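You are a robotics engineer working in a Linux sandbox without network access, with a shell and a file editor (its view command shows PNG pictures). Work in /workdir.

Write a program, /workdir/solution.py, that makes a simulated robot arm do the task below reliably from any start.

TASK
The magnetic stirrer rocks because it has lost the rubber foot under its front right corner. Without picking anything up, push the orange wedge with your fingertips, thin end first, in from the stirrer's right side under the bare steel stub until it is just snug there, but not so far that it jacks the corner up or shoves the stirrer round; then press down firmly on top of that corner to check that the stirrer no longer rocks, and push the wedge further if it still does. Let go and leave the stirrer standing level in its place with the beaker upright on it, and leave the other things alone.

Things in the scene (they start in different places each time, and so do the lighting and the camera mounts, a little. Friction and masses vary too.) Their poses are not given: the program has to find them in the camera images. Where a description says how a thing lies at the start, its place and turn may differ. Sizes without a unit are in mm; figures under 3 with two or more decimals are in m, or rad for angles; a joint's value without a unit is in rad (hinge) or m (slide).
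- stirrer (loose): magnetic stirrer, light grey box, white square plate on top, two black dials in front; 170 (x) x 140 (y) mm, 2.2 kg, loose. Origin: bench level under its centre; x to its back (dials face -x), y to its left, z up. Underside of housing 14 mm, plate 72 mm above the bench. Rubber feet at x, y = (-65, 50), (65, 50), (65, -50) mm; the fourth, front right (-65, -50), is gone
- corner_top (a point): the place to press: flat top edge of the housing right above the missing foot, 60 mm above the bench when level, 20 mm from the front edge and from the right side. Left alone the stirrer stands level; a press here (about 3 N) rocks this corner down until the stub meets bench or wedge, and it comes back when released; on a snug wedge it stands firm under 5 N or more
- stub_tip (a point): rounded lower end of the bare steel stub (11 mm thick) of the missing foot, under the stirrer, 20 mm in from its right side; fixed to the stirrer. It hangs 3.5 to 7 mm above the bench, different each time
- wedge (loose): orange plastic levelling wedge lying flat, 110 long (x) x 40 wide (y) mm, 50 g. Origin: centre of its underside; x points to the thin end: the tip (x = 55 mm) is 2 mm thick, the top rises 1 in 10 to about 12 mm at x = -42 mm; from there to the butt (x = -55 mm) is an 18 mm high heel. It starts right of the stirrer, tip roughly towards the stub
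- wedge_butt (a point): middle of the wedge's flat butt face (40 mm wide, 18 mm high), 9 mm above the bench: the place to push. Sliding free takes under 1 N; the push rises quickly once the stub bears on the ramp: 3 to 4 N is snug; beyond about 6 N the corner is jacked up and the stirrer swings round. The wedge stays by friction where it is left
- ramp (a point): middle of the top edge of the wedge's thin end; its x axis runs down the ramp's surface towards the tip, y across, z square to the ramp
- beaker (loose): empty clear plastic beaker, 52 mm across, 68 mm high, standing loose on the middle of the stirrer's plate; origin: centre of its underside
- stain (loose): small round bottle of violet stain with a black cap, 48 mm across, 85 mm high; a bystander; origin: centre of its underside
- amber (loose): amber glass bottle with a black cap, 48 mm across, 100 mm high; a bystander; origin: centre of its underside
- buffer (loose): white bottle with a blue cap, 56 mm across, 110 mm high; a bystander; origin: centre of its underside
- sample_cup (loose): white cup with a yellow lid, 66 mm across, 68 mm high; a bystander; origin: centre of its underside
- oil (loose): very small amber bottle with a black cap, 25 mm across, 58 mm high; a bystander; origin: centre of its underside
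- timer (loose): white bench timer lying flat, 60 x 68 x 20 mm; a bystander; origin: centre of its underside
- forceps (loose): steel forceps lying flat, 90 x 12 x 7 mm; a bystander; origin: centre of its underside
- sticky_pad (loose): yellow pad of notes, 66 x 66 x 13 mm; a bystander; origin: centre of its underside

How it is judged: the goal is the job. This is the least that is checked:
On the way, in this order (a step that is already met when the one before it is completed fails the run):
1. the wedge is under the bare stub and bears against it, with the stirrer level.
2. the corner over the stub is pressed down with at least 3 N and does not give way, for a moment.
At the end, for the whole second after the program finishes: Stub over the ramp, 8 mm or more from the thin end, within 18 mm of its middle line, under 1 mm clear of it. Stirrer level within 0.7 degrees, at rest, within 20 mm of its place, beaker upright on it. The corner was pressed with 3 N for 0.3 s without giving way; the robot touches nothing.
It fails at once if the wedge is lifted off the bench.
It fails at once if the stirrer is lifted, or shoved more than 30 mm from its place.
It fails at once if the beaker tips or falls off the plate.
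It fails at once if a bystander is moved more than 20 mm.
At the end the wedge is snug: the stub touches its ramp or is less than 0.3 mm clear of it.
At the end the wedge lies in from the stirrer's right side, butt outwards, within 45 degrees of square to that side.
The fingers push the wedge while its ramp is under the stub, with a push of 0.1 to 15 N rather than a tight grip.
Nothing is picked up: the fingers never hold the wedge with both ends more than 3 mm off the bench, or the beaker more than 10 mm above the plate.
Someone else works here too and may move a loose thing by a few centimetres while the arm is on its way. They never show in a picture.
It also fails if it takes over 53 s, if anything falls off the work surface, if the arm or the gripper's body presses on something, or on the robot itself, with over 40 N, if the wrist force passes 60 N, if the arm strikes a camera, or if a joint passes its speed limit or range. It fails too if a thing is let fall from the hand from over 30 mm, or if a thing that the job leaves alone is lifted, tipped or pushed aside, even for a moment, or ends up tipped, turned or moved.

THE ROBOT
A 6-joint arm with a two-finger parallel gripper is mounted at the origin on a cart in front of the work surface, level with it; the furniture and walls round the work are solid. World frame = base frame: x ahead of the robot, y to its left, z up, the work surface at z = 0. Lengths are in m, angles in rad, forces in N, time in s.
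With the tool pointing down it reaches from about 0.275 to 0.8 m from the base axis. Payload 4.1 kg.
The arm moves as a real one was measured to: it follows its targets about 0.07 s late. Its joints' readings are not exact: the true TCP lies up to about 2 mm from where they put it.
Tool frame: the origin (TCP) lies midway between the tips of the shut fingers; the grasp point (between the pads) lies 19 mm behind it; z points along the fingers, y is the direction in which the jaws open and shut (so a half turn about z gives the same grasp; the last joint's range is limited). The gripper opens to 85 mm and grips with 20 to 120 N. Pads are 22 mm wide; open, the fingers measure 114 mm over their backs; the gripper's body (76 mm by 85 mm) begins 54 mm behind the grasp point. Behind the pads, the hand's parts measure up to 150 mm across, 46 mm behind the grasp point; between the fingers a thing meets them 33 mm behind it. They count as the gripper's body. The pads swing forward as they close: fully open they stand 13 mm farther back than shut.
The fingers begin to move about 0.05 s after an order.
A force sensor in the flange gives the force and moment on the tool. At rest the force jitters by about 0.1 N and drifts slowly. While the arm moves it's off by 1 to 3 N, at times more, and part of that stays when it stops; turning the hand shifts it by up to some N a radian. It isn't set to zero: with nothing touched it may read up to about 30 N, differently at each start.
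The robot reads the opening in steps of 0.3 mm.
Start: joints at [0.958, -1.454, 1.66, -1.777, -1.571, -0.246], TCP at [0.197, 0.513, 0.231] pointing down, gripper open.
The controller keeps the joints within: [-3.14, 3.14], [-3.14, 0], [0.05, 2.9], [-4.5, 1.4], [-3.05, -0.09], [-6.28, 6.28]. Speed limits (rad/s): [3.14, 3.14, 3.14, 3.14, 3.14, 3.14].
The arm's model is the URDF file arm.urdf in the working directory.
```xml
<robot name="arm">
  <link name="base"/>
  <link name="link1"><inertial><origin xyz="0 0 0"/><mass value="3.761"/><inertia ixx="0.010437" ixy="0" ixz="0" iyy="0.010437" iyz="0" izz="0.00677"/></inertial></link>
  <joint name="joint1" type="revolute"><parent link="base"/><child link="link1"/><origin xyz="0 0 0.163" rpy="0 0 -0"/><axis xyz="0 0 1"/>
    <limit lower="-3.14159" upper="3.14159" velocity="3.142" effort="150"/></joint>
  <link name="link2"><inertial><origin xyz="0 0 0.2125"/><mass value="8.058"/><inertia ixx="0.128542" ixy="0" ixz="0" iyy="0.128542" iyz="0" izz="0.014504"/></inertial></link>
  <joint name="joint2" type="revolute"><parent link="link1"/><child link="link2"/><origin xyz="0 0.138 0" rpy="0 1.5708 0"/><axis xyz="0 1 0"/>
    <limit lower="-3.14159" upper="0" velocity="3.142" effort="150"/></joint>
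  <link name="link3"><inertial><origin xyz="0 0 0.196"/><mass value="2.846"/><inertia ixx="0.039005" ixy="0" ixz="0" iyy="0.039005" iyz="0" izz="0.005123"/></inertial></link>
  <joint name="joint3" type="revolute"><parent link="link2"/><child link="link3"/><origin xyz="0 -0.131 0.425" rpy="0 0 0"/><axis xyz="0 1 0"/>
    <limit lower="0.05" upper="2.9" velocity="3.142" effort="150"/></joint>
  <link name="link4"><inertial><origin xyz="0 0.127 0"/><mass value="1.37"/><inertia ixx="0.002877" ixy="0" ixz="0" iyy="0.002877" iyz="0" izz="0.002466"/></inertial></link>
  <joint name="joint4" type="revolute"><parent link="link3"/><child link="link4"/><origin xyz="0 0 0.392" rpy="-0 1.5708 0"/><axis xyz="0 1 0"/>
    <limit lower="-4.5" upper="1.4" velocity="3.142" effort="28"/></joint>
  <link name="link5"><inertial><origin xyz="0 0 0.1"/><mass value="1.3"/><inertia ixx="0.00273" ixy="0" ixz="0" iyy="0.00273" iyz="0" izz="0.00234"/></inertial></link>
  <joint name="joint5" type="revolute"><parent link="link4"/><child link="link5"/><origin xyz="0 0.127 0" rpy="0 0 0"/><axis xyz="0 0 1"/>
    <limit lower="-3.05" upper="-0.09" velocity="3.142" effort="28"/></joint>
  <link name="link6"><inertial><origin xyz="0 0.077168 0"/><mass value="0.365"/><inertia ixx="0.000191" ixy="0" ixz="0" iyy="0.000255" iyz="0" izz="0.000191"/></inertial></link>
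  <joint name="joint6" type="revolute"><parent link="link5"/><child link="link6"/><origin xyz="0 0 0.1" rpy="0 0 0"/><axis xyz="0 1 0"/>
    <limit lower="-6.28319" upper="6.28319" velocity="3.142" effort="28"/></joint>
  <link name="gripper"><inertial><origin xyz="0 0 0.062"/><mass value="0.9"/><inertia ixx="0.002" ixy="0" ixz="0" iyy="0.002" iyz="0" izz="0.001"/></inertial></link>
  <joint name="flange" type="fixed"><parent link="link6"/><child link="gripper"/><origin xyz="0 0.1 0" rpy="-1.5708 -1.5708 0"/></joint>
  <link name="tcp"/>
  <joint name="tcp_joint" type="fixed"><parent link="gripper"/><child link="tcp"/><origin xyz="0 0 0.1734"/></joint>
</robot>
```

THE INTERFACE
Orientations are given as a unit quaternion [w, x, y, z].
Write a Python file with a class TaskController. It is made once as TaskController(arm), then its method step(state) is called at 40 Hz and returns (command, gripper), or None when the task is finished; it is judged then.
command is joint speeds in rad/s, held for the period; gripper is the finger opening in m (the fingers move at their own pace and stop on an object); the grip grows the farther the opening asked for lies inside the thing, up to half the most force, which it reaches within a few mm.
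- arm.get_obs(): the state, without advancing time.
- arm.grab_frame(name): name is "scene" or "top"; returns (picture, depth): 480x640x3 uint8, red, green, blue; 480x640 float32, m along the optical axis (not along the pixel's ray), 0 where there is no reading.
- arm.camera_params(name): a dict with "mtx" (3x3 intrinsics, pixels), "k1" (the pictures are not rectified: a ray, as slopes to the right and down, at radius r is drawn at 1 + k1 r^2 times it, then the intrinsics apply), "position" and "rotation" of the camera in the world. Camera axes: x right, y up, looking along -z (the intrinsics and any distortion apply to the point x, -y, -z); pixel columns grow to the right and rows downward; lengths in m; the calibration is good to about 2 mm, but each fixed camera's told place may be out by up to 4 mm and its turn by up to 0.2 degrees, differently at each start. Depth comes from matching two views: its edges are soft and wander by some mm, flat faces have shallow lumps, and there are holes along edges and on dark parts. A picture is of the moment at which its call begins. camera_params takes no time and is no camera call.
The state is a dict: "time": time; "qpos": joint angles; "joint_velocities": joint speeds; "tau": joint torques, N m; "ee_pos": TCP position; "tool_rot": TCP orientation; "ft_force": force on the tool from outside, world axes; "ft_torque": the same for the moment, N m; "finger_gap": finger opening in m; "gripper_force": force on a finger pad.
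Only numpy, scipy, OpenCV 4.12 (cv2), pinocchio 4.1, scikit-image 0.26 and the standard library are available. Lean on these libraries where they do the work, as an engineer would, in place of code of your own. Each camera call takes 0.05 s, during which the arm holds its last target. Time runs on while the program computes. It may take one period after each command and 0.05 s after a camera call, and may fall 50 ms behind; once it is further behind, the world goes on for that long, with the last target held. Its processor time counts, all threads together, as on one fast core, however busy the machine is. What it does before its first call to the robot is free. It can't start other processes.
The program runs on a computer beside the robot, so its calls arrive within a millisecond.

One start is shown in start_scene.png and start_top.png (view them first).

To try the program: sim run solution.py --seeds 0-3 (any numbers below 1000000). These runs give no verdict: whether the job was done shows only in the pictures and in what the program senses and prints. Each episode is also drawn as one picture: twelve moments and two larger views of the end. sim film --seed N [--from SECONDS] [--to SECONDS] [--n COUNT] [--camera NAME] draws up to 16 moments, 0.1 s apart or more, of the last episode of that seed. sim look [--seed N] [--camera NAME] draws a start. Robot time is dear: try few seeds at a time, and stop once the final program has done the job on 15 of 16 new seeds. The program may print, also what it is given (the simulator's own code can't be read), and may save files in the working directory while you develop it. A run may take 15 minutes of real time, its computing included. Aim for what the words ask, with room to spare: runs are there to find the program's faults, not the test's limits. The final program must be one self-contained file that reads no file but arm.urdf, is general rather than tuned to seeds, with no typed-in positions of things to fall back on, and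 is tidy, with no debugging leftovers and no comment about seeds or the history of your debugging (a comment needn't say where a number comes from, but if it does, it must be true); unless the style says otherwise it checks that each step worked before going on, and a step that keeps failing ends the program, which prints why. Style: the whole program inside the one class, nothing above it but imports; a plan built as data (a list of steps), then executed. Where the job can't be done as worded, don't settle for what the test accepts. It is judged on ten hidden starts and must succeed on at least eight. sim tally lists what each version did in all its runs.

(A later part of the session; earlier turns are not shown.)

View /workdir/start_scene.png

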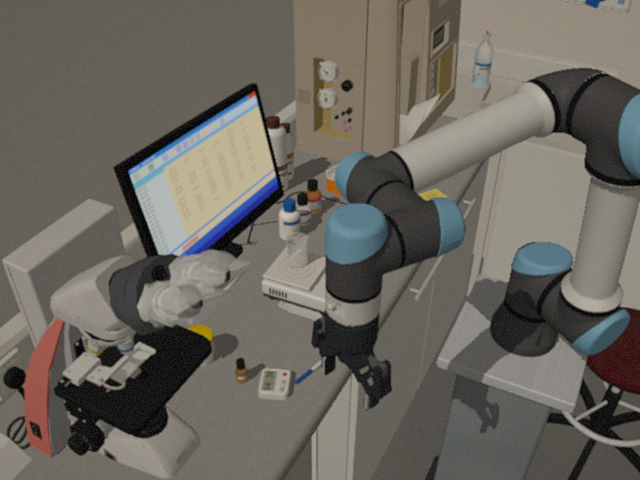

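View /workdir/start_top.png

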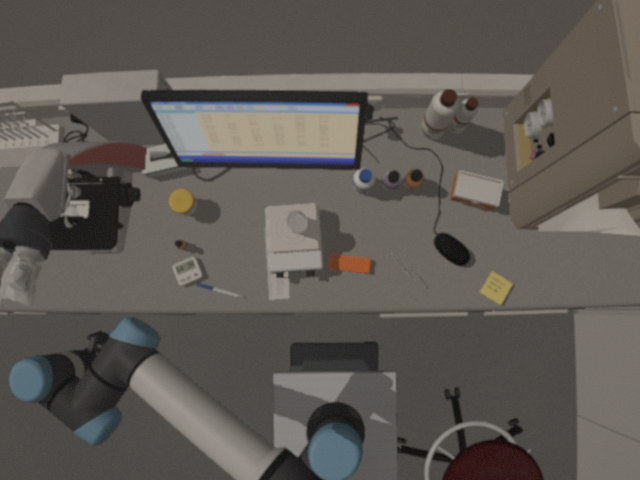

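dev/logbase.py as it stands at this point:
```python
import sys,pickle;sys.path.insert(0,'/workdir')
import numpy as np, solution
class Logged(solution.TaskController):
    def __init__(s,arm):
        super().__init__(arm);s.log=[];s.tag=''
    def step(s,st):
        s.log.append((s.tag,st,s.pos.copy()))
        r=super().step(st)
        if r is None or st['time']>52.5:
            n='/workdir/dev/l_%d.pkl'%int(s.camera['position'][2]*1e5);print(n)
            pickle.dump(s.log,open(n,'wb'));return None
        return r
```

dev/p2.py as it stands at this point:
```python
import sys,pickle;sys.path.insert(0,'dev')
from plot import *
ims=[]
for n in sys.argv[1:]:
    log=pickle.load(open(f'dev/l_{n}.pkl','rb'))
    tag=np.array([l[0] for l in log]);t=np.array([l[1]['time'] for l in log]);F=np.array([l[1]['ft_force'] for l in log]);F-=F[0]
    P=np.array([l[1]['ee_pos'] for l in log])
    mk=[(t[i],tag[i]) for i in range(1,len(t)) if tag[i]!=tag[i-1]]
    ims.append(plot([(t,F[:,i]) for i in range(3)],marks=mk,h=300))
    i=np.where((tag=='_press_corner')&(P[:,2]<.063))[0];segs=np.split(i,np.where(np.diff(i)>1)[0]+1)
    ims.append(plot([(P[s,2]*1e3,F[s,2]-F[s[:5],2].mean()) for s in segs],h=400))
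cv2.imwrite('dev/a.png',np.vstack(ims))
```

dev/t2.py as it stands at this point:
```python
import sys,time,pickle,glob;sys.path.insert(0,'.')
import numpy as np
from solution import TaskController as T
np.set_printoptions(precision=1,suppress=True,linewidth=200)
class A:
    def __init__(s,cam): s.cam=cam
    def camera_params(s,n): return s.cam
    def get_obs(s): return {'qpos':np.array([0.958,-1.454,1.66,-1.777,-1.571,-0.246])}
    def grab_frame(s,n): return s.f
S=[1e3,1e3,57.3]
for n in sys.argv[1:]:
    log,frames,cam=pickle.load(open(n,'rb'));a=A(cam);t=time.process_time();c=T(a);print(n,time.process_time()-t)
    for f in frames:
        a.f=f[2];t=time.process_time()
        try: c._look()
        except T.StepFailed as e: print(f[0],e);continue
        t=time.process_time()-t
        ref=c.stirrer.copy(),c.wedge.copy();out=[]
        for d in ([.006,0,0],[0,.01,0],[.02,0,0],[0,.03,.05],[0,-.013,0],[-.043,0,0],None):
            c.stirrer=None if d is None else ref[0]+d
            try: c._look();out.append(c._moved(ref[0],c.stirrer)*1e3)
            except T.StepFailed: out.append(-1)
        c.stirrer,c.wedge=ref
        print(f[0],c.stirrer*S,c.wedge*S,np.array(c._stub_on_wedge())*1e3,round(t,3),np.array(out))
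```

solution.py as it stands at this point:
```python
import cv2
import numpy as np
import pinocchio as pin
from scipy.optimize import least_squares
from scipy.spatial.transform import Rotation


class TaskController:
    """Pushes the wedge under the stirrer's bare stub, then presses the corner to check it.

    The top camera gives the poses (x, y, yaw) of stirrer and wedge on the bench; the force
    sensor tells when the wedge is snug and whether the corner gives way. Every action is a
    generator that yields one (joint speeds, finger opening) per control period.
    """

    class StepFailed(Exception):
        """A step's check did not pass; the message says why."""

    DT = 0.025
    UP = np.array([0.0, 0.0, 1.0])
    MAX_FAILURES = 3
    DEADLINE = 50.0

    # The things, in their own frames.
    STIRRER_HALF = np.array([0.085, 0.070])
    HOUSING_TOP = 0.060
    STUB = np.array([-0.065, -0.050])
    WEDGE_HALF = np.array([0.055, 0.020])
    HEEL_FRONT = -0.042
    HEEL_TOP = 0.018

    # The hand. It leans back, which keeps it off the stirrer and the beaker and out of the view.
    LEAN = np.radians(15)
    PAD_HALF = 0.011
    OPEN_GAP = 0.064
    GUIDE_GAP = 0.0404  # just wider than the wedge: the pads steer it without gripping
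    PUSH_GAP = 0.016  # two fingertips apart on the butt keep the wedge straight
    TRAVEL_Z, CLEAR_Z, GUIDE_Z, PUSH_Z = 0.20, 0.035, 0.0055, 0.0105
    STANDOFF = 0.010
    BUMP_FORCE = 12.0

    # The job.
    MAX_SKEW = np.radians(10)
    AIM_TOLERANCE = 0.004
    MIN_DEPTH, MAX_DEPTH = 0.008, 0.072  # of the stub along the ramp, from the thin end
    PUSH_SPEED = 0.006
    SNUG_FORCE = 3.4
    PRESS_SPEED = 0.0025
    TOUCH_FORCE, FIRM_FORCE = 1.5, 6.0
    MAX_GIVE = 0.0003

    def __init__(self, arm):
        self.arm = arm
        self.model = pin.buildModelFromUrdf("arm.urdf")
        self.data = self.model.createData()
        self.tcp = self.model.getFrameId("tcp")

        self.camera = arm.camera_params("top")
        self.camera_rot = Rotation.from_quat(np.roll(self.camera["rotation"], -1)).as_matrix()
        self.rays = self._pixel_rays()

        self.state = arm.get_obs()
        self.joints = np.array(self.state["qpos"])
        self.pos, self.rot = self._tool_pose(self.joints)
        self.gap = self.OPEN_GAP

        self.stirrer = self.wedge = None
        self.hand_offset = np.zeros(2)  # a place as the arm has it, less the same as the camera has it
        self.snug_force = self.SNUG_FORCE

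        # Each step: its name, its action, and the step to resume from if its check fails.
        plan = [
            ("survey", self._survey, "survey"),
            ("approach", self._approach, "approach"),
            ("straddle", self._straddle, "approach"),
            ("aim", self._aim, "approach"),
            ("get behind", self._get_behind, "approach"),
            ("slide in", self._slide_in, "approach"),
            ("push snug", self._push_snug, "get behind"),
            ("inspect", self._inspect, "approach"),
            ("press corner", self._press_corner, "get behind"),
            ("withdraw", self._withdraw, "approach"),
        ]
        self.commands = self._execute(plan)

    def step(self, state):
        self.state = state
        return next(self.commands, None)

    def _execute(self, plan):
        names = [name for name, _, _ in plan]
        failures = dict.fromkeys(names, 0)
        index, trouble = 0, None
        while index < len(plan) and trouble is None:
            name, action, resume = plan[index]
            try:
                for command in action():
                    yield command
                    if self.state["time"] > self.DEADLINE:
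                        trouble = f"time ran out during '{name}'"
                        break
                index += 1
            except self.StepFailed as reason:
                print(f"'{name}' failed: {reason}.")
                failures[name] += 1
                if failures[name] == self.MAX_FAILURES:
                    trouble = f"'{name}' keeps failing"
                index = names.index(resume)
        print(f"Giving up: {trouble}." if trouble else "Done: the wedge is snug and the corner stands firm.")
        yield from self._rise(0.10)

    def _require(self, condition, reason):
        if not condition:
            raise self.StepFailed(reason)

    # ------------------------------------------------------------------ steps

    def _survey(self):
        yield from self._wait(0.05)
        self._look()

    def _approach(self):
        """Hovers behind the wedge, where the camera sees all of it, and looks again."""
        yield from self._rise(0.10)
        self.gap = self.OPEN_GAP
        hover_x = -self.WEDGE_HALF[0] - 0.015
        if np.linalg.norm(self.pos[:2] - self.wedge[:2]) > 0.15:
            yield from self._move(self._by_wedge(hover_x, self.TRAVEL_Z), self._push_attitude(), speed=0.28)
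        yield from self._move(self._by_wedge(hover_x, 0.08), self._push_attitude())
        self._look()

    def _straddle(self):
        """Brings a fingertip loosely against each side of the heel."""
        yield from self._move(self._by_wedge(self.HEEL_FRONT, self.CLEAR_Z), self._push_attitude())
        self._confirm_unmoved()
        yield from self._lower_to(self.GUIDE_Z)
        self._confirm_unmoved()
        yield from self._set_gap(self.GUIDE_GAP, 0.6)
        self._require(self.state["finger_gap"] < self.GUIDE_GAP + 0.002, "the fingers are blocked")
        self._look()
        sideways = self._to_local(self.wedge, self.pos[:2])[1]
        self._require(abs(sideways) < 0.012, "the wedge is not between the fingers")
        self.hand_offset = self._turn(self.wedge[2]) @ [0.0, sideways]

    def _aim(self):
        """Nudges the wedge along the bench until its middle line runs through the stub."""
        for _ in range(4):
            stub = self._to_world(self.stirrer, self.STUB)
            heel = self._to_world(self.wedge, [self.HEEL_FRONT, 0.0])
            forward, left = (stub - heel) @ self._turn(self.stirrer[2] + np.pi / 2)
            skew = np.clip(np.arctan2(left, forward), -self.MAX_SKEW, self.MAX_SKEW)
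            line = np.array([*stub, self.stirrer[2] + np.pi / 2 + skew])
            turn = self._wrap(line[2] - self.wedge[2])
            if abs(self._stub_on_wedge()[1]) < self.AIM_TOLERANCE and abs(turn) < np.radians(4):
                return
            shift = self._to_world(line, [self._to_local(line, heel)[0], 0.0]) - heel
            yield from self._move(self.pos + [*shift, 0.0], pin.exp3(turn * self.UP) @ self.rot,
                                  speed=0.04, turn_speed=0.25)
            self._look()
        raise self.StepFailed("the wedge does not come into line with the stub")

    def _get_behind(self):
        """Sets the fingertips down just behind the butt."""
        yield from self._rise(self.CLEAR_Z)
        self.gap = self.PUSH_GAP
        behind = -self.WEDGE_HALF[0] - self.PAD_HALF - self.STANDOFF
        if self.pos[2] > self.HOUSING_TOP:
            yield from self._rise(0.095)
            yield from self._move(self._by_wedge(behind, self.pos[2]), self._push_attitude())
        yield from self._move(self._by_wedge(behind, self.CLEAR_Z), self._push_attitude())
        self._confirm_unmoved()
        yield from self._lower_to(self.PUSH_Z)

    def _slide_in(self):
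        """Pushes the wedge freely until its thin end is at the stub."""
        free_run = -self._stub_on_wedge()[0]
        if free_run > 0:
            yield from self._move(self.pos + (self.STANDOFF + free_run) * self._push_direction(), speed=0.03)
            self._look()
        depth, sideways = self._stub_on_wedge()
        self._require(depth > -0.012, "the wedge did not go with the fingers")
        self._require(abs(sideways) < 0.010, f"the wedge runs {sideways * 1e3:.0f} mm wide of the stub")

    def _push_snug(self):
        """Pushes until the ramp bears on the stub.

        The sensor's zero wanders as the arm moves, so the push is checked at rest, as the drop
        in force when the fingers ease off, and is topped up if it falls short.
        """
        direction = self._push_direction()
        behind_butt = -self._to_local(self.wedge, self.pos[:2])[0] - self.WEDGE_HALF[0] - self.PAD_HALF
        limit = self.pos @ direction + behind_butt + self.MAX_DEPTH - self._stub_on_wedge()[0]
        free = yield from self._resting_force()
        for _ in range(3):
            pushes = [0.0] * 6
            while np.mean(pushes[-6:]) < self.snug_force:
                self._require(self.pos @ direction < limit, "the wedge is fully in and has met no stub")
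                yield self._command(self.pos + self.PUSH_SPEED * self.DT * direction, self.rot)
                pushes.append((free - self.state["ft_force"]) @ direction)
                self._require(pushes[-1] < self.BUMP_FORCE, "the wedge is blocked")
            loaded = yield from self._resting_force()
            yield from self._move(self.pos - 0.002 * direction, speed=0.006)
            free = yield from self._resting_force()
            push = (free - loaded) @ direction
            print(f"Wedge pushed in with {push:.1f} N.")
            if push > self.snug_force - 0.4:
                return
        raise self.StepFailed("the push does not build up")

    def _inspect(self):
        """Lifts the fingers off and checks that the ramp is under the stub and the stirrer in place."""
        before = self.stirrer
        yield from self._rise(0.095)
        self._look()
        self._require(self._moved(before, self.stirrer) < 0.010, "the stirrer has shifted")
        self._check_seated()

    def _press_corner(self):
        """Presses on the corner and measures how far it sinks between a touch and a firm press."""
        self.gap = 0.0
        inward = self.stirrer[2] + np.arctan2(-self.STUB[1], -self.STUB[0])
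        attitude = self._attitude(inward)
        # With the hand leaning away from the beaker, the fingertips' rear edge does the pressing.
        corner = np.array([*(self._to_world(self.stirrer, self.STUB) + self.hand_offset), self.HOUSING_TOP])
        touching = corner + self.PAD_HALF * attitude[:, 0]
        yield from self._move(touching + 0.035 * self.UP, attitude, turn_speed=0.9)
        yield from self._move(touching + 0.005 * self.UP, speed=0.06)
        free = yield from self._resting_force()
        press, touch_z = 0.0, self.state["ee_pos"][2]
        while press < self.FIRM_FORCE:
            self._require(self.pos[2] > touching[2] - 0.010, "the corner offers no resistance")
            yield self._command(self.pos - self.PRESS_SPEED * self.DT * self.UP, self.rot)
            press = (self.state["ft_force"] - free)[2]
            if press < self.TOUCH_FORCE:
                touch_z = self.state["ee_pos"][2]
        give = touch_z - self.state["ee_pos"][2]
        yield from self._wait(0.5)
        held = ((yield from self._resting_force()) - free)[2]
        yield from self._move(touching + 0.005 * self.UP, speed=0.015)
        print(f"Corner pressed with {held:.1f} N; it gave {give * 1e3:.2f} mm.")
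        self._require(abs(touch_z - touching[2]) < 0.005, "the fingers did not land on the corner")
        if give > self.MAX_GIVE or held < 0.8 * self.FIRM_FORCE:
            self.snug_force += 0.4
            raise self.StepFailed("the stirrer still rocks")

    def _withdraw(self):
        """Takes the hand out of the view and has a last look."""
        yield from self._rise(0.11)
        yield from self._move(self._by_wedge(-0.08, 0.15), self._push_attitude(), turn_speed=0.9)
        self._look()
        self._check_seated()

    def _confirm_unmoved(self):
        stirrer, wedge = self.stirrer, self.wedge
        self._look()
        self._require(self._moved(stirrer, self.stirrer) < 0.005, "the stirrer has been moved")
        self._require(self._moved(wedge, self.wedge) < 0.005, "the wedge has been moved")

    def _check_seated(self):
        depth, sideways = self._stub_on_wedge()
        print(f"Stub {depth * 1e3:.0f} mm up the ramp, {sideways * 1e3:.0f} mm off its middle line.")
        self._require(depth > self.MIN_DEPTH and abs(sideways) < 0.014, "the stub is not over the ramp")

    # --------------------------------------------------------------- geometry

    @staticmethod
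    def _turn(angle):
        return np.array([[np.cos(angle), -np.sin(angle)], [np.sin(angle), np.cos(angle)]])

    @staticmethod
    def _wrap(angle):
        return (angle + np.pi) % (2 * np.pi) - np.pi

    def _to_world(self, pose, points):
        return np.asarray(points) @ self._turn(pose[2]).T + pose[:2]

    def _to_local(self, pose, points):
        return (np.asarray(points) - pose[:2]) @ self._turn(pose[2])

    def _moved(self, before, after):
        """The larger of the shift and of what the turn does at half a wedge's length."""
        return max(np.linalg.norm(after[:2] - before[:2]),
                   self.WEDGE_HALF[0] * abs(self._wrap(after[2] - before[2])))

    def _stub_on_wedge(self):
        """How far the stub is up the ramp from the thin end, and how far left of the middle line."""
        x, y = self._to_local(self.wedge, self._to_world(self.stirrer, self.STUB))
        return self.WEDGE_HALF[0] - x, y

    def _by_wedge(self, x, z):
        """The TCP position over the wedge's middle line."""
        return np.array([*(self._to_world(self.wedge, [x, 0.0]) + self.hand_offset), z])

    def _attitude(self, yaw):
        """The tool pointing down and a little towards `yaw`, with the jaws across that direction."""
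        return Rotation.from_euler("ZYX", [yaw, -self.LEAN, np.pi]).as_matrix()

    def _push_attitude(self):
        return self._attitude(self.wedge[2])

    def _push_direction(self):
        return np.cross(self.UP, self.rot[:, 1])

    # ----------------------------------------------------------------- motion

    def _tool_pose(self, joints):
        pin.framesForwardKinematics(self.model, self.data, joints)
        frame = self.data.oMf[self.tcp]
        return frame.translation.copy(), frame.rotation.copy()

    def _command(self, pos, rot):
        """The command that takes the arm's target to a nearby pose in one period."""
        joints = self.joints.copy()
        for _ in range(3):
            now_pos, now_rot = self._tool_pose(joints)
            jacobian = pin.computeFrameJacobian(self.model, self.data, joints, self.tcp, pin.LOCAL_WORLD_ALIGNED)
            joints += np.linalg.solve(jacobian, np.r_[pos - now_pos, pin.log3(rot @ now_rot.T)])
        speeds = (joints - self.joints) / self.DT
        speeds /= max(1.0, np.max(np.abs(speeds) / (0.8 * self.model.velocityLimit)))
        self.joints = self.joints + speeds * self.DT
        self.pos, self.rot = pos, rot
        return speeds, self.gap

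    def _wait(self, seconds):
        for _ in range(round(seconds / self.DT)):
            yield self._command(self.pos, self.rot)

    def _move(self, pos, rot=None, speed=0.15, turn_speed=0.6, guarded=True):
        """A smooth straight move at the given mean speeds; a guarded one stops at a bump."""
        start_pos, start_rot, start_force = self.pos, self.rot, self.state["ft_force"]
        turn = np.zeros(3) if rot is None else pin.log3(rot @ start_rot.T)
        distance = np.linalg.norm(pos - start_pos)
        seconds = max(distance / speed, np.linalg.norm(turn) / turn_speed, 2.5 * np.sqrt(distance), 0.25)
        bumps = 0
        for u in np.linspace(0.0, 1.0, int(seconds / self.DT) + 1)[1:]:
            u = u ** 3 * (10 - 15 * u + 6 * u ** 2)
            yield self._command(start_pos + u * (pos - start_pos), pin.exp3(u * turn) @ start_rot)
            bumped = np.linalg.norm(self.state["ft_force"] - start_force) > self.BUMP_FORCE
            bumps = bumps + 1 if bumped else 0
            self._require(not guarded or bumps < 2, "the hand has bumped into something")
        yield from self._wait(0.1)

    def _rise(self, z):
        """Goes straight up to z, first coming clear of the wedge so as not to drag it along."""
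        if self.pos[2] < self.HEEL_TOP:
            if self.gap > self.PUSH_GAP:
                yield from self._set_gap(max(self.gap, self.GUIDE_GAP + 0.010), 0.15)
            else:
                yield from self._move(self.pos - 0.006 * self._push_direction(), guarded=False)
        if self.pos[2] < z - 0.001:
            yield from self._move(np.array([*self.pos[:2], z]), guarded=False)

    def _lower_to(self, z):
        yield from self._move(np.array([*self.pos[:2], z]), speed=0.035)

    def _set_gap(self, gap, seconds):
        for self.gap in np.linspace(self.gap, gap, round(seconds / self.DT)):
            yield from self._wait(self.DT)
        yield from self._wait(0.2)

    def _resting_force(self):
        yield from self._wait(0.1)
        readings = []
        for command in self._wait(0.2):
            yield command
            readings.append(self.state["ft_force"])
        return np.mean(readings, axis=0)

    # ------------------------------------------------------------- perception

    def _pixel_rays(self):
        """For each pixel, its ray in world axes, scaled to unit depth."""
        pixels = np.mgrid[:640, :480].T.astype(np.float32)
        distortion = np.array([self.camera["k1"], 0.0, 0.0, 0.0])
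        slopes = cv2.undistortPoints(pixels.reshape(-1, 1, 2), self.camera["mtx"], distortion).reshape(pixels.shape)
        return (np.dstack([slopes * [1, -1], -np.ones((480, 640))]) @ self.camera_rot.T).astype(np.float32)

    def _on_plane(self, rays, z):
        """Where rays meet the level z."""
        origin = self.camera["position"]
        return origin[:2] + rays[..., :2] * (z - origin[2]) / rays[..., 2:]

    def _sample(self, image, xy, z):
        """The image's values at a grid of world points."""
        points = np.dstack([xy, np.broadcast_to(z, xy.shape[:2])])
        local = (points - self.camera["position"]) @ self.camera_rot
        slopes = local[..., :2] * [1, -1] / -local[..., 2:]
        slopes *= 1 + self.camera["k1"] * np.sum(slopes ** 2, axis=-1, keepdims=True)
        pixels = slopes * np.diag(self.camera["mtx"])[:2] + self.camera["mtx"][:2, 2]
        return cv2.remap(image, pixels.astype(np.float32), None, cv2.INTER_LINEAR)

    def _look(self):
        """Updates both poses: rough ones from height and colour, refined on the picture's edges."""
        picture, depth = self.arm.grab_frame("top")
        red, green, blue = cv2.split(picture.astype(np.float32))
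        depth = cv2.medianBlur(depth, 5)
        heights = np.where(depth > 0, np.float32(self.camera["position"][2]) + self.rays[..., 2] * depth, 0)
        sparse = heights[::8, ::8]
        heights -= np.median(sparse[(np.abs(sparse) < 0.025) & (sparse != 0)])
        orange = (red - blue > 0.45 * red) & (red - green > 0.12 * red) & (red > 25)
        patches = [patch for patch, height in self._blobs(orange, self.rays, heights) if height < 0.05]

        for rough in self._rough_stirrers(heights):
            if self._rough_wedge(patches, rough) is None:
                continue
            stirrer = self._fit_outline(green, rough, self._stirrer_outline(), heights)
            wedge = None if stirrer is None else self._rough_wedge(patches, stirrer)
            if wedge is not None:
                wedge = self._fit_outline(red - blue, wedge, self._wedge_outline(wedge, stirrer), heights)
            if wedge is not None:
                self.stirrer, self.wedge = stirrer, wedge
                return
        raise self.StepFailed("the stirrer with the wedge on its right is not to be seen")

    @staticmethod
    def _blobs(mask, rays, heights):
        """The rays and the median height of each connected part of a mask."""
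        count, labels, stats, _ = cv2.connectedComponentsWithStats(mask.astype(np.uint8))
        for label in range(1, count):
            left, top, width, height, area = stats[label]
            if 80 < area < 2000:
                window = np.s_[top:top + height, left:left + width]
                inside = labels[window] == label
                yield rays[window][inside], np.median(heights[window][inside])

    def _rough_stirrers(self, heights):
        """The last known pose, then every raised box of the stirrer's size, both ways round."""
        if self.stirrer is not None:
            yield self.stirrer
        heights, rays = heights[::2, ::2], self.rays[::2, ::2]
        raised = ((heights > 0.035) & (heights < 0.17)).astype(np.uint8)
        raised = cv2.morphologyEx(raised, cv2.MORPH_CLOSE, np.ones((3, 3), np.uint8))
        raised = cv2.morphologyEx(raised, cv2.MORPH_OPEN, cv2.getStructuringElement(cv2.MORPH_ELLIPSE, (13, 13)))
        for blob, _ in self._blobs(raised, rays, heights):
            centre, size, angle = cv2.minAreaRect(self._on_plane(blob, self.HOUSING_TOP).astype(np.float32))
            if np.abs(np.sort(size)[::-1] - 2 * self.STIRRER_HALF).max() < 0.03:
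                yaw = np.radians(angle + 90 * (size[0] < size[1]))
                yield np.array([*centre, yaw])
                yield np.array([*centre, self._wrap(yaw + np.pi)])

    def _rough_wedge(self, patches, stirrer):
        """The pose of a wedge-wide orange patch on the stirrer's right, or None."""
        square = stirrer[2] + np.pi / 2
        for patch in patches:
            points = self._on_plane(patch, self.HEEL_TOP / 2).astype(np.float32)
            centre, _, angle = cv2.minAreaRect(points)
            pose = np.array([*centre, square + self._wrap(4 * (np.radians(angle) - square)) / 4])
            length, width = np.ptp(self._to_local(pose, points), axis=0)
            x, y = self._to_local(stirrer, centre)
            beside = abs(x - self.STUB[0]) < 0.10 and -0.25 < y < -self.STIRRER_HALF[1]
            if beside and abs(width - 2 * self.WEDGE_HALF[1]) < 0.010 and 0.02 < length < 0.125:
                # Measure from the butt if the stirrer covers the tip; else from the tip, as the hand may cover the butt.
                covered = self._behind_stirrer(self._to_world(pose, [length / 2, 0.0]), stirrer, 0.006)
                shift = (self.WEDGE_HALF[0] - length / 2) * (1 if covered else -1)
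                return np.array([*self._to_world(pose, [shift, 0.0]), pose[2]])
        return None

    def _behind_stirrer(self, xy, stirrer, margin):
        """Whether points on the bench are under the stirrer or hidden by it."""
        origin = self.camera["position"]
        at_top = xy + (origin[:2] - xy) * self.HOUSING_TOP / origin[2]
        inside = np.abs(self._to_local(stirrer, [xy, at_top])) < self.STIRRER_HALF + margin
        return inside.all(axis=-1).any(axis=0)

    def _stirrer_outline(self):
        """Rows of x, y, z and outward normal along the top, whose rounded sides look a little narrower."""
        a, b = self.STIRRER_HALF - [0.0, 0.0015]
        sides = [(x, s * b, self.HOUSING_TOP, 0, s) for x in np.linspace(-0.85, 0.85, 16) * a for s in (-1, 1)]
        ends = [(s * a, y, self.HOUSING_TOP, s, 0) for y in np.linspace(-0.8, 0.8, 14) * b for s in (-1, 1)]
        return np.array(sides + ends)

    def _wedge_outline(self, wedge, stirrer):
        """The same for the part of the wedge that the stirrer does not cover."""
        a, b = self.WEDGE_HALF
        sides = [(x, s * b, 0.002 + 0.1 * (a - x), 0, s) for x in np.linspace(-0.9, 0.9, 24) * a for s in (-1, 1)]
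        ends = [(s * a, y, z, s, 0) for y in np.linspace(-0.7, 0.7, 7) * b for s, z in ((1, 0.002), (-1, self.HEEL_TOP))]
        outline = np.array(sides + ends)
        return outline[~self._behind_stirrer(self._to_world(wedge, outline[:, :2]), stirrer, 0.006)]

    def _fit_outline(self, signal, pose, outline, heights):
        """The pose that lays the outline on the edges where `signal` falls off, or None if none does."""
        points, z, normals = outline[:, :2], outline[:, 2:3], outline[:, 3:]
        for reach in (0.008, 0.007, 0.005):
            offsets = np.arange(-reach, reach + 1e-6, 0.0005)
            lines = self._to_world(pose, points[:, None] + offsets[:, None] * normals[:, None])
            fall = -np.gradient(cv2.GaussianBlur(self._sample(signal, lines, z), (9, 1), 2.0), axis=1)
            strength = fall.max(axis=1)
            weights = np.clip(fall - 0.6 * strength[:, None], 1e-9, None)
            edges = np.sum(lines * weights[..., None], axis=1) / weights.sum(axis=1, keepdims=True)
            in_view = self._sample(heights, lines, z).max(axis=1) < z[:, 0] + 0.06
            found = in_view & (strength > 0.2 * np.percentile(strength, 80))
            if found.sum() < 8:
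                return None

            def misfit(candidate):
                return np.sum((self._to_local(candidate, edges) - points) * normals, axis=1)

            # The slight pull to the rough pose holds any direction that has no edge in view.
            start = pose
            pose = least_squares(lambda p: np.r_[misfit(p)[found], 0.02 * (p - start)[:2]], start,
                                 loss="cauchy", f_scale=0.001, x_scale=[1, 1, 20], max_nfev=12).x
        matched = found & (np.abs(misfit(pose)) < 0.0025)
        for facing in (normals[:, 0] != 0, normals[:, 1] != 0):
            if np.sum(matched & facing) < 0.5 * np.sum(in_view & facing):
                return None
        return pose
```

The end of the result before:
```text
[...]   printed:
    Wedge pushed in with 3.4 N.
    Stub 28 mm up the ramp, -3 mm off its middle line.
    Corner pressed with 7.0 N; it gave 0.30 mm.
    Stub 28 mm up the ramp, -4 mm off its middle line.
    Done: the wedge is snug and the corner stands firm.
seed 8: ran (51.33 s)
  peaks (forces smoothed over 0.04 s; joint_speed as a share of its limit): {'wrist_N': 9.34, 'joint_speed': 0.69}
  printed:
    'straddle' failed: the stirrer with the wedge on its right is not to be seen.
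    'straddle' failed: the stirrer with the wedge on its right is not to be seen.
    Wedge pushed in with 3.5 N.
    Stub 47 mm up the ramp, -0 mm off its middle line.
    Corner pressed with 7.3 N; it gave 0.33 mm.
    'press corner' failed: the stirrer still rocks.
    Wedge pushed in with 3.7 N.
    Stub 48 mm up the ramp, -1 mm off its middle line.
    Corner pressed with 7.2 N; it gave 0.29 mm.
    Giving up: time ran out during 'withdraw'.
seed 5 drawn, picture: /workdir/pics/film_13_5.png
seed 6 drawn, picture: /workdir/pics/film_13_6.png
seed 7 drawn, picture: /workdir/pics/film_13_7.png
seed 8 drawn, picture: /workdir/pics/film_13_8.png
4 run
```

```bash
cd /workdir; python3 - <<'E'
s=open('solution.py').read()
def rep(a,b):
    global s
    assert s.count(a)==1,a
    s=s.replace(a,b)
a=s.index("        inward = self.stirrer[2]");b=s.index("        free = yield from self._resting_force()\n        press,")
s=s[:a]+'''        corner = np.array([*(self._to_world(self.stirrer, self.STUB) + self.hand_offset), self.HOUSING_TOP])
        # The flat of the hand faces the beaker, to leave it the most room.
        inward = self.stirrer[2] + np.arctan2(-self.STUB[1], -self.STUB[0])
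        yield from self._move(corner + 0.035 * self.UP, self._attitude(inward, 0.0), turn_speed=0.9)
        yield from self._move(corner + 0.0045 * self.UP, speed=0.06)
'''+s[b:]
s=s.replace("touching[2]","corner[2]").replace("touching + 0.005","corner + 0.005")
rep('''    def _attitude(self, yaw):
        """The tool pointing down and a little towards `yaw`, with the jaws across that direction."""
        return Rotation.from_euler("ZYX", [yaw, -self.LEAN, np.pi]).as_matrix()
''','''    @staticmethod
    def _attitude(yaw, lean):
        """The tool pointing down and, by `lean`, towards `yaw`, with the jaws across that direction."""
        return Rotation.from_euler("ZYX", [yaw, -lean, np.pi]).as_matrix()
''')
rep("self._attitude(self.wedge[2])","self._attitude(self.wedge[2], self.LEAN)")
rep("It leans back, which keeps it off the stirrer and the beaker and out of the view.","It leans back from the wedge, which keeps it off the stirrer and out of the view.")
rep("MAX_GIVE = 0.0003","MAX_GIVE = 0.00035")
open('solution.py','w').write(s)
E
cat > dev/exp3.py <<'E'
import sys,pickle;sys.path.insert(0,'/workdir')
import numpy as np, solution
np.set_printoptions(precision=1,suppress=True,linewidth=200)
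class Tap:
    def __init__(s,a): s.a=a;s.frames=[]
    def __getattr__(s,n): return getattr(s.a,n)
    def grab_frame(s,n):
        f=s.a.grab_frame(n);s.frames.append(('f%d'%len(s.frames),0,f));return f
class TaskController(solution.TaskController):
    STOP=9
    def __init__(s,arm): super().__init__(Tap(arm))
    def _look(s):
        super()._look();S=[1e3,1e3,57.3]
        print(' ',round(s.state['time'],1),s.stirrer*S,s.wedge*S,np.array(s._stub_on_wedge())*1e3,s.hand_offset*1e3)
    def step(s,st):
        r=super().step(st)
        if r is None or st['time']>s.STOP:
            n='/workdir/dev/f_%d.pkl'%int(s.camera['position'][2]*1e5);print(n)
            pickle.dump((None,s.arm.frames,s.camera),open(n,'wb'));return None
        return r
E
sim run dev/exp3.py --seeds 8; python3 dev/t2.py dev/f_*.pkl; python3 - <<'E'
import pickle,glob,cv2,numpy as np
_,fr,cam=pickle.load(open(glob.glob('/workdir/dev/f_*.pkl')[0],'rb'))
ims=[cv2.resize(f[2][0][180:310,190:360,::-1],None,fx=3,fy=3,interpolation=cv2.INTER_CUBIC) for f in fr[:6]]
cv2.imwrite('/workdir/dev/a.png',np.vstack([np.hstack(ims[:3]),np.hstack(ims[3:])]))
E
```

View /workdir/dev/a.png

```text
seed 8: ran (10.32 s)
  peaks (forces smoothed over 0.04 s; joint_speed as a share of its limit): {'wrist_N': 1.17, 'joint_speed': 0.56}
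  printed:
      0.1 [543.4 265.3  11.7] [507.6 103.7  92.2] [-45.1  13.8] [0. 0.]
      3.2 [543.5 265.3  11.8] [507.6 103.6  92.2] [-45.1  13.7] [0. 0.]
      3.9 [543.3 265.3  11.7] [507.7 101.2  91.8] [-47.5  14.6] [0. 0.]
      4.9 [543.4 265.3  11.7] [507.7 101.2  92.1] [-47.5  14.1] [0. 0.]
    'straddle' failed: the stirrer with the wedge on its right is not to be seen.
      7.5 [543.3 265.3  11.7] [507.4 103.5  91.9] [-45.1  14.3] [0. 0.]
    'straddle' failed: the stirrer with the wedge on its right is not to be seen.
    /workdir/dev/f_138644.pkl
seed 8 drawn, picture: /workdir/pics/film_14_8.png
1 run
dev/f_138644.pkl 0.06633187900000004
f0 [543.4 265.3  11.7] [507.6 103.7  92.2] [-45.1  13.8] 0.053 [0. 0. 0. 0. 0. 0. 0.]
f1 [543.5 265.3  11.8] [507.6 103.6  92.2] [-45.1  13.7] 0.038 [0. 0. 0. 0. 0. 0. 0.]
f2 [543.3 265.3  11.7] [507.7 101.2  91.8] [-47.5  14.6] 0.039 [0. 0. 0. 0. 0. 0. 0.]
f3 [543.4 265.3  11.7] [507.7 101.2  92.1] [-47.5  14.1] 0.036 [0. 0. 0. 0. 0. 0. 0.]
f4 the stirrer with the wedge on its right is not to be seen
f5 [543.3 265.3  11.7] [507.4 103.5  91.9] [-45.1  14.3] 0.038 [0. 0. 0. 0. 0. 0. 0.]
f6 the stirrer with the wedge on its right is not to be seen
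```

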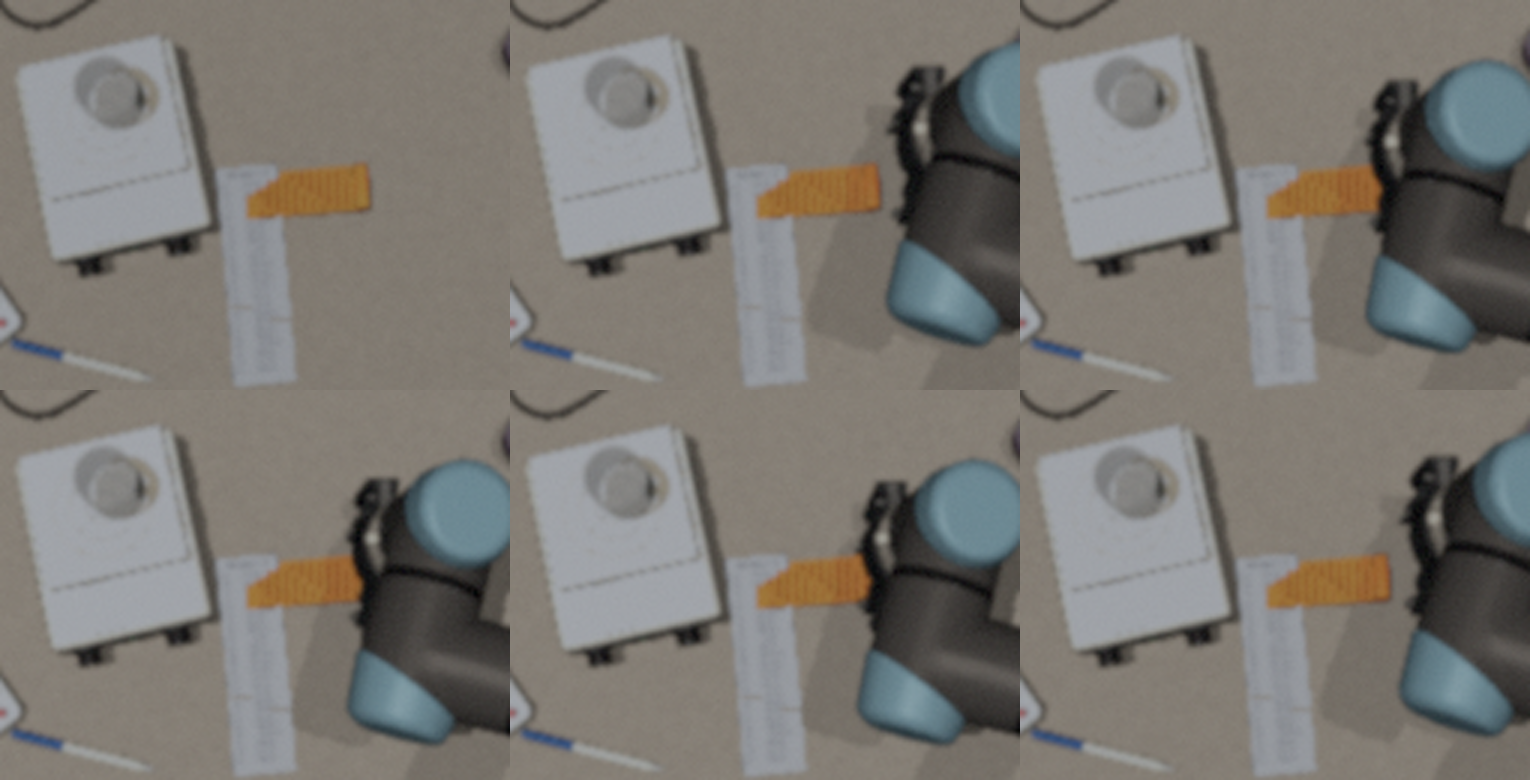

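```bash
cd /workdir; python3 - <<'E'
s=open('solution.py').read()
def rep(a,b):
    global s
    assert s.count(a)==1,a
    s=s.replace(a,b)
def between(a,b,new):
    global s
    i=s.index(a);j=s.index(b,i);s=s[:i]+new+s[j:]
between("        yield from self._move(self._by_wedge(self.HEEL_FRONT, self.CLEAR_Z)","    def _aim",'''        yield from self._line_up(self.HEEL_FRONT)
        yield from self._lower_to(self.GUIDE_Z)
        yield from self._set_gap(self.GUIDE_GAP, 0.6)
        self._require(self.state["finger_gap"] < self.GUIDE_GAP + 0.002, "the fingers are blocked")
        self._look()
        along, sideways = self._to_local(self.wedge, self.pos[:2]) - [self.HEEL_FRONT, 0.0]
        self._require(max(abs(along), abs(sideways)) < 0.014, "the heel is not between the fingers")
        # The wedge is now centred in the hand, so what the camera shows to one side is its own error.
        self.hand_offset = self._turn(self.wedge[2]) @ [0.0, sideways]

''')
between("        behind = -self.WEDGE_HALF[0]","    def _push_snug",'''        if self.pos[2] > self.HOUSING_TOP:
            yield from self._rise(0.095)
            yield from self._move(self._by_wedge(self.AT_BUTT - self.STANDOFF, self.pos[2]), self._push_attitude())
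        yield from self._line_up(self.AT_BUTT - self.STANDOFF)
        self._check_aim()
        yield from self._lower_to(self.PUSH_Z)

    def _slide_in(self):
        """Pushes the wedge freely until its thin end is at the stub."""
        free_run = -self._stub_on_wedge()[0]
        if free_run < self.STANDOFF:
            return
        direction = self._push_direction()
        yield from self._move(self.pos + (self.STANDOFF + free_run) * direction, speed=0.03)
        self._look()
        # The fingers are now on the butt, which shows the camera's error along the wedge.
        error = (self.pos - self._by_wedge(self.AT_BUTT, self.PUSH_Z)) @ direction
        self._require(abs(error) < 0.012, "the wedge did not go with the fingers")
        self.hand_offset = self.hand_offset + error * direction[:2]
        self._check_aim()

''')
between("        behind_butt = ","        free = yield","""        deepest = self.AT_BUTT + self.MAX_DEPTH - self._stub_on_wedge()[0]
        limit = self._by_wedge(deepest, self.PUSH_Z) @ direction
""")
rep("    PAD_HALF = 0.011\n","    AT_BUTT = -0.0655  # the TCP along the wedge when the pads' edges touch the butt\n")
rep("        hover_x = -self.WEDGE_HALF[0] - 0.015\n","        hover_x = self.AT_BUTT - self.STANDOFF\n")
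rep("self._moved(before, self.stirrer) < 0.010","np.linalg.norm((self.stirrer - before)[:2]) < 0.010")
between("    def _confirm_unmoved","    def _check_seated",'''    def _line_up(self, x):
        """Brings the fingertips just above the place x on the wedge's middle line, following it if it is moved."""
        for _ in range(3):
            yaw = self.wedge[2]
            yield from self._move(self._by_wedge(x, self.CLEAR_Z), self._push_attitude())
            self._look()
            miss = np.linalg.norm(self._by_wedge(x, self.CLEAR_Z) - self.pos)
            if miss < 0.004 and abs(self._wrap(self.wedge[2] - yaw)) < np.radians(3):
                return
        raise self.StepFailed("the wedge does not stay where it was seen")

    def _check_aim(self):
        sideways = abs(self._stub_on_wedge()[1])
        self._require(sideways < 0.010, f"the wedge points {sideways * 1e3:.0f} mm wide of the stub")

''')
between("    def _moved","    def _stub_on_wedge","")
rep('''stirrer = self._fit_outline(green, rough, self._stirrer_outline(), heights)
            wedge = None if stirrer is None else self._rough_wedge(patches, stirrer)
            if wedge is not None:
                wedge = self._fit_outline(red - blue, wedge, self._wedge_outline(wedge, stirrer), heights)
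            if wedge is not None:
''','''stirrer, ends, sides = self._fit_outline(green, rough, self._stirrer_outline(), heights)
            wedge = self._rough_wedge(patches, stirrer)
            if min(ends, sides) < 0.5 or wedge is None:
                continue
            # Both ends of the wedge may be covered, so only its sides have to match.
            wedge, _, sides = self._fit_outline(red - blue, wedge, self._wedge_outline(wedge, stirrer), heights)
            if sides >= 0.5:
''')
rep('''        """The pose that lays the outline on the edges where `signal` falls off, or None if none does."""
''','''        """Lays the outline on the edges where `signal` falls off.

        Returns the pose, and the shares of the ends and of the sides in view that then match.
        """
''')
rep('''            if found.sum() < 8:
                return None
''','''            if found.sum() < 8:
                return pose, 0.0, 0.0
''')
i=s.index("        for facing in (normals")
s=s[:i]+'''        ends = normals[:, 0] != 0
        return pose, *(np.sum(matched & part) / max(np.sum(in_view & part), 1) for part in (ends, ~ends))
'''
open('solution.py','w').write(s)
E
sed -i 's/c._moved(ref\[0\],c.stirrer)/np.linalg.norm((ref[0]-c.stirrer)[:2])/' dev/t2.py
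python3 dev/t2.py dev/f_*.pkl dev/e_139629.pkl && sim run solution.py --seeds 8-12
```

```text
dev/f_138644.pkl 0.06187835999999991
f0 [543.4 265.3  11.7] [507.6 103.7  92.2] [-45.1  13.8] 0.053 [0. 0. 0. 0. 0. 0. 0.]
f1 [543.5 265.3  11.8] [507.6 103.6  92.2] [-45.1  13.7] 0.038 [0. 0. 0. 0. 0. 0. 0.]
f2 [543.3 265.3  11.7] [507.7 101.2  91.8] [-47.5  14.6] 0.029 [0. 0. 0. 0. 0. 0. 0.]
f3 [543.4 265.3  11.7] [507.7 101.2  92.1] [-47.5  14.1] 0.025 [0. 0. 0. 0. 0. 0. 0.]
f4 [543.4 265.3  11.8] [507.6 101.3  92.3] [-47.4  13.6] 0.025 [0. 0. 0. 0. 0. 0. 0.]
f5 [543.3 265.3  11.7] [507.4 103.5  91.9] [-45.1  14.3] 0.028 [0. 0. 0. 0. 0. 0. 0.]
f6 [543.3 265.3  11.8] [507.5 101.2  91.7] [-47.4  14.6] 0.031 [0. 0. 0. 0. 0. 0. 0.]
dev/e_139629.pkl 0.05754566299999997
start [507.8  50.5   4. ] [ 460.7 -113.1   88.6] [-53.8  16.8] 0.047 [0.  0.1 0.  0.  0.1 0.  0. ]
high [507.9  50.5   4. ] [ 460.7 -113.2   88.6] [-53.8  16.8] 0.036 [0.  0.1 0.  0.  0.  0.  0. ]
low [507.9  50.4   4. ] [ 460.6 -113.1   88.5] [-53.7  16.9] 0.037 [0.  0.1 0.  0.  0.  0.  0. ]
down [507.9  50.5   4.1] [ 460.7 -113.    88.7] [-53.6  16.6] 0.04 [0.  0.1 0.  0.  0.  0.  0. ]
closed [507.9  50.4   4. ] [ 462.8 -112.9   91.3] [-54.3  13.8] 0.037 [0.  0.1 0.  0.  0.4 0.  0. ]
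turned [507.9  50.4   4. ] [ 462.7 -112.7   91.2] [-54.   13.8] 0.038 [0.  0.1 0.  0.  0.  0.  0. ]
turned [507.9  50.5   4. ] [ 459.7 -112.7   95.5] [-54.5   2.8] 0.039 [0.  0.1 0.  0.  0.5 0.  0. ]
behind [507.9  50.5   4. ] [ 459.6 -112.9   95.2] [-54.7   3.1] 0.035 [0. 0. 0. 0. 0. 0. 0.]
fast [507.9  50.4   4. ] [455.2 -60.1  95.1] [-1.6  3.7] 0.038 [0.  0.1 0.  0.  0.  0.  0. ]
hold [507.8  51.2   3.7] [451.  -16.6  95.5] [40.8  3.5] 0.038 [0.  1.2 0.  0.  0.5 0.  0. ]
back [507.8  51.2   3.6] [450.7 -16.8  95.9] [40.5  3.1] 0.037 [0.  1.2 0.  0.  0.  0.  0. ]
seed 8: ran (30.62 s)
  peaks (forces smoothed over 0.04 s; joint_speed as a share of its limit): {'wrist_N': 8.23, 'joint_speed': 0.7}
  printed:
    Wedge pushed in with 4.6 N.
    Stub 49 mm up the ramp, -0 mm off its middle line.
    Corner pressed with 7.2 N; it gave 0.17 mm.
    Stub 49 mm up the ramp, -0 mm off its middle line.
    Done: the wedge is snug and the corner stands firm.
seed 9: ran (29.35 s)
  peaks (forces smoothed over 0.04 s; joint_speed as a share of its limit): {'wrist_N': 8.46, 'joint_speed': 0.69}
  printed:
    Wedge pushed in with 3.3 N.
    Stub 45 mm up the ramp, -0 mm off its middle line.
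    Corner pressed with 7.5 N; it gave 0.20 mm.
    Stub 45 mm up the ramp, -0 mm off its middle line.
    Done: the wedge is snug and the corner stands firm.
seed 10: ran (30.45 s)
  peaks (forces smoothed over 0.04 s; joint_speed as a share of its limit): {'wrist_N': 8.22, 'joint_speed': 0.7}
  printed:
    Wedge pushed in with 3.5 N.
    Stub 51 mm up the ramp, 1 mm off its middle line.
    Corner pressed with 7.2 N; it gave 0.17 mm.
    Stub 51 mm up the ramp, 1 mm off its middle line.
    Done: the wedge is snug and the corner stands firm.
seed 11: ran (28.22 s)
  peaks (forces smoothed over 0.04 s; joint_speed as a share of its limit): {'wrist_N': 8.76, 'joint_speed': 0.7}
  printed:
    Wedge pushed in with 3.9 N.
    Stub 26 mm up the ramp, 1 mm off its middle line.
    Corner pressed with 7.7 N; it gave 0.17 mm.
    Stub 26 mm up the ramp, 1 mm off its middle line.
    Done: the wedge is snug and the corner stands firm.
seed 12: ran (30.8 s)
  peaks (forces smoothed over 0.04 s; joint_speed as a share of its limit): {'wrist_N': 8.25, 'joint_speed': 0.67}
  printed:
    Wedge pushed in with 4.3 N.
    Stub 53 mm up the ramp, 2 mm off its middle line.
    Corner pressed with 7.7 N; it gave 0.26 mm.
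    Stub 52 mm up the ramp, 1 mm off its middle line.
    Done: the wedge is snug and the corner stands firm.
seed 8 drawn, picture: /workdir/pics/film_19_8.png
seed 9 drawn, picture: /workdir/pics/film_19_9.png
seed 10 drawn, picture: /workdir/pics/film_19_10.png
seed 11 drawn, picture: /workdir/pics/film_19_11.png
seed 12 drawn, picture: /workdir/pics/film_19_12.png
5 run
```

```bash
cd /workdir; python3 - <<'E'
s=open('solution.py').read()
def rep(a,b):
    global s
    assert s.count(a)==1,a
    s=s.replace(a,b)
rep('''        The sensor's zero wanders as the arm moves, so the push is checked at rest, as the drop
        in force when the fingers ease off, and is topped up if it falls short.
''','''        The sensor's zero wanders as the arm moves. So the long first stroke stops short, each
        push is measured at rest as the drop in force when the fingers ease off, and short slow
        strokes from that fresh zero make up the rest.
''')
rep('''        for _ in range(3):
            pushes = [0.0] * 6
            while np.mean(pushes[-6:]) < self.snug_force:
''','''        strokes = [(self.snug_force - 1.0, self.PUSH_SPEED)] + 3 * [(self.snug_force, self.TOP_UP_SPEED)]
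        for goal, speed in strokes:
            pushes = [0.0] * 6
            while np.mean(pushes[-6:]) < goal:
''')
rep("self.pos + self.PUSH_SPEED * self.DT","self.pos + speed * self.DT")
rep("    PUSH_SPEED = 0.006\n","    PUSH_SPEED, TOP_UP_SPEED = 0.007, 0.003\n")
rep("self.pos - 0.002 * direction, speed=0.006","self.pos - 0.0015 * direction")
open('solution.py','w').write(s)
E
cat > dev/exp4.py <<'E'
import sys;sys.path.insert(0,'/workdir/dev')
from logbase import *
class TaskController(Logged):
    def _press_corner(s):
        s.tag='_press_corner';yield from super()._press_corner();s.tag='w'
E
sim run dev/exp4.py --seeds 12; python3 dev/p2.py $(ls -t dev/l_* | head -1 | tr -dc 0-9)
```

View /workdir/dev/a.png

View /workdir/pics/film_19_11.png

```text
seed 12: ran (31.7 s)
  peaks (forces smoothed over 0.04 s; joint_speed as a share of its limit): {'wrist_N': 8.79, 'joint_speed': 0.67}
  printed:
    Wedge pushed in with 2.6 N.
    Wedge pushed in with 4.2 N.
    Stub 53 mm up the ramp, 2 mm off its middle line.
    Corner pressed with 7.5 N; it gave 0.23 mm.
    Stub 52 mm up the ramp, 1 mm off its middle line.
    Done: the wedge is snug and the corner stands firm.
    /workdir/dev/l_139904.pkl
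seed 12 drawn, picture: /workdir/pics/film_20_12.png
1 run
```

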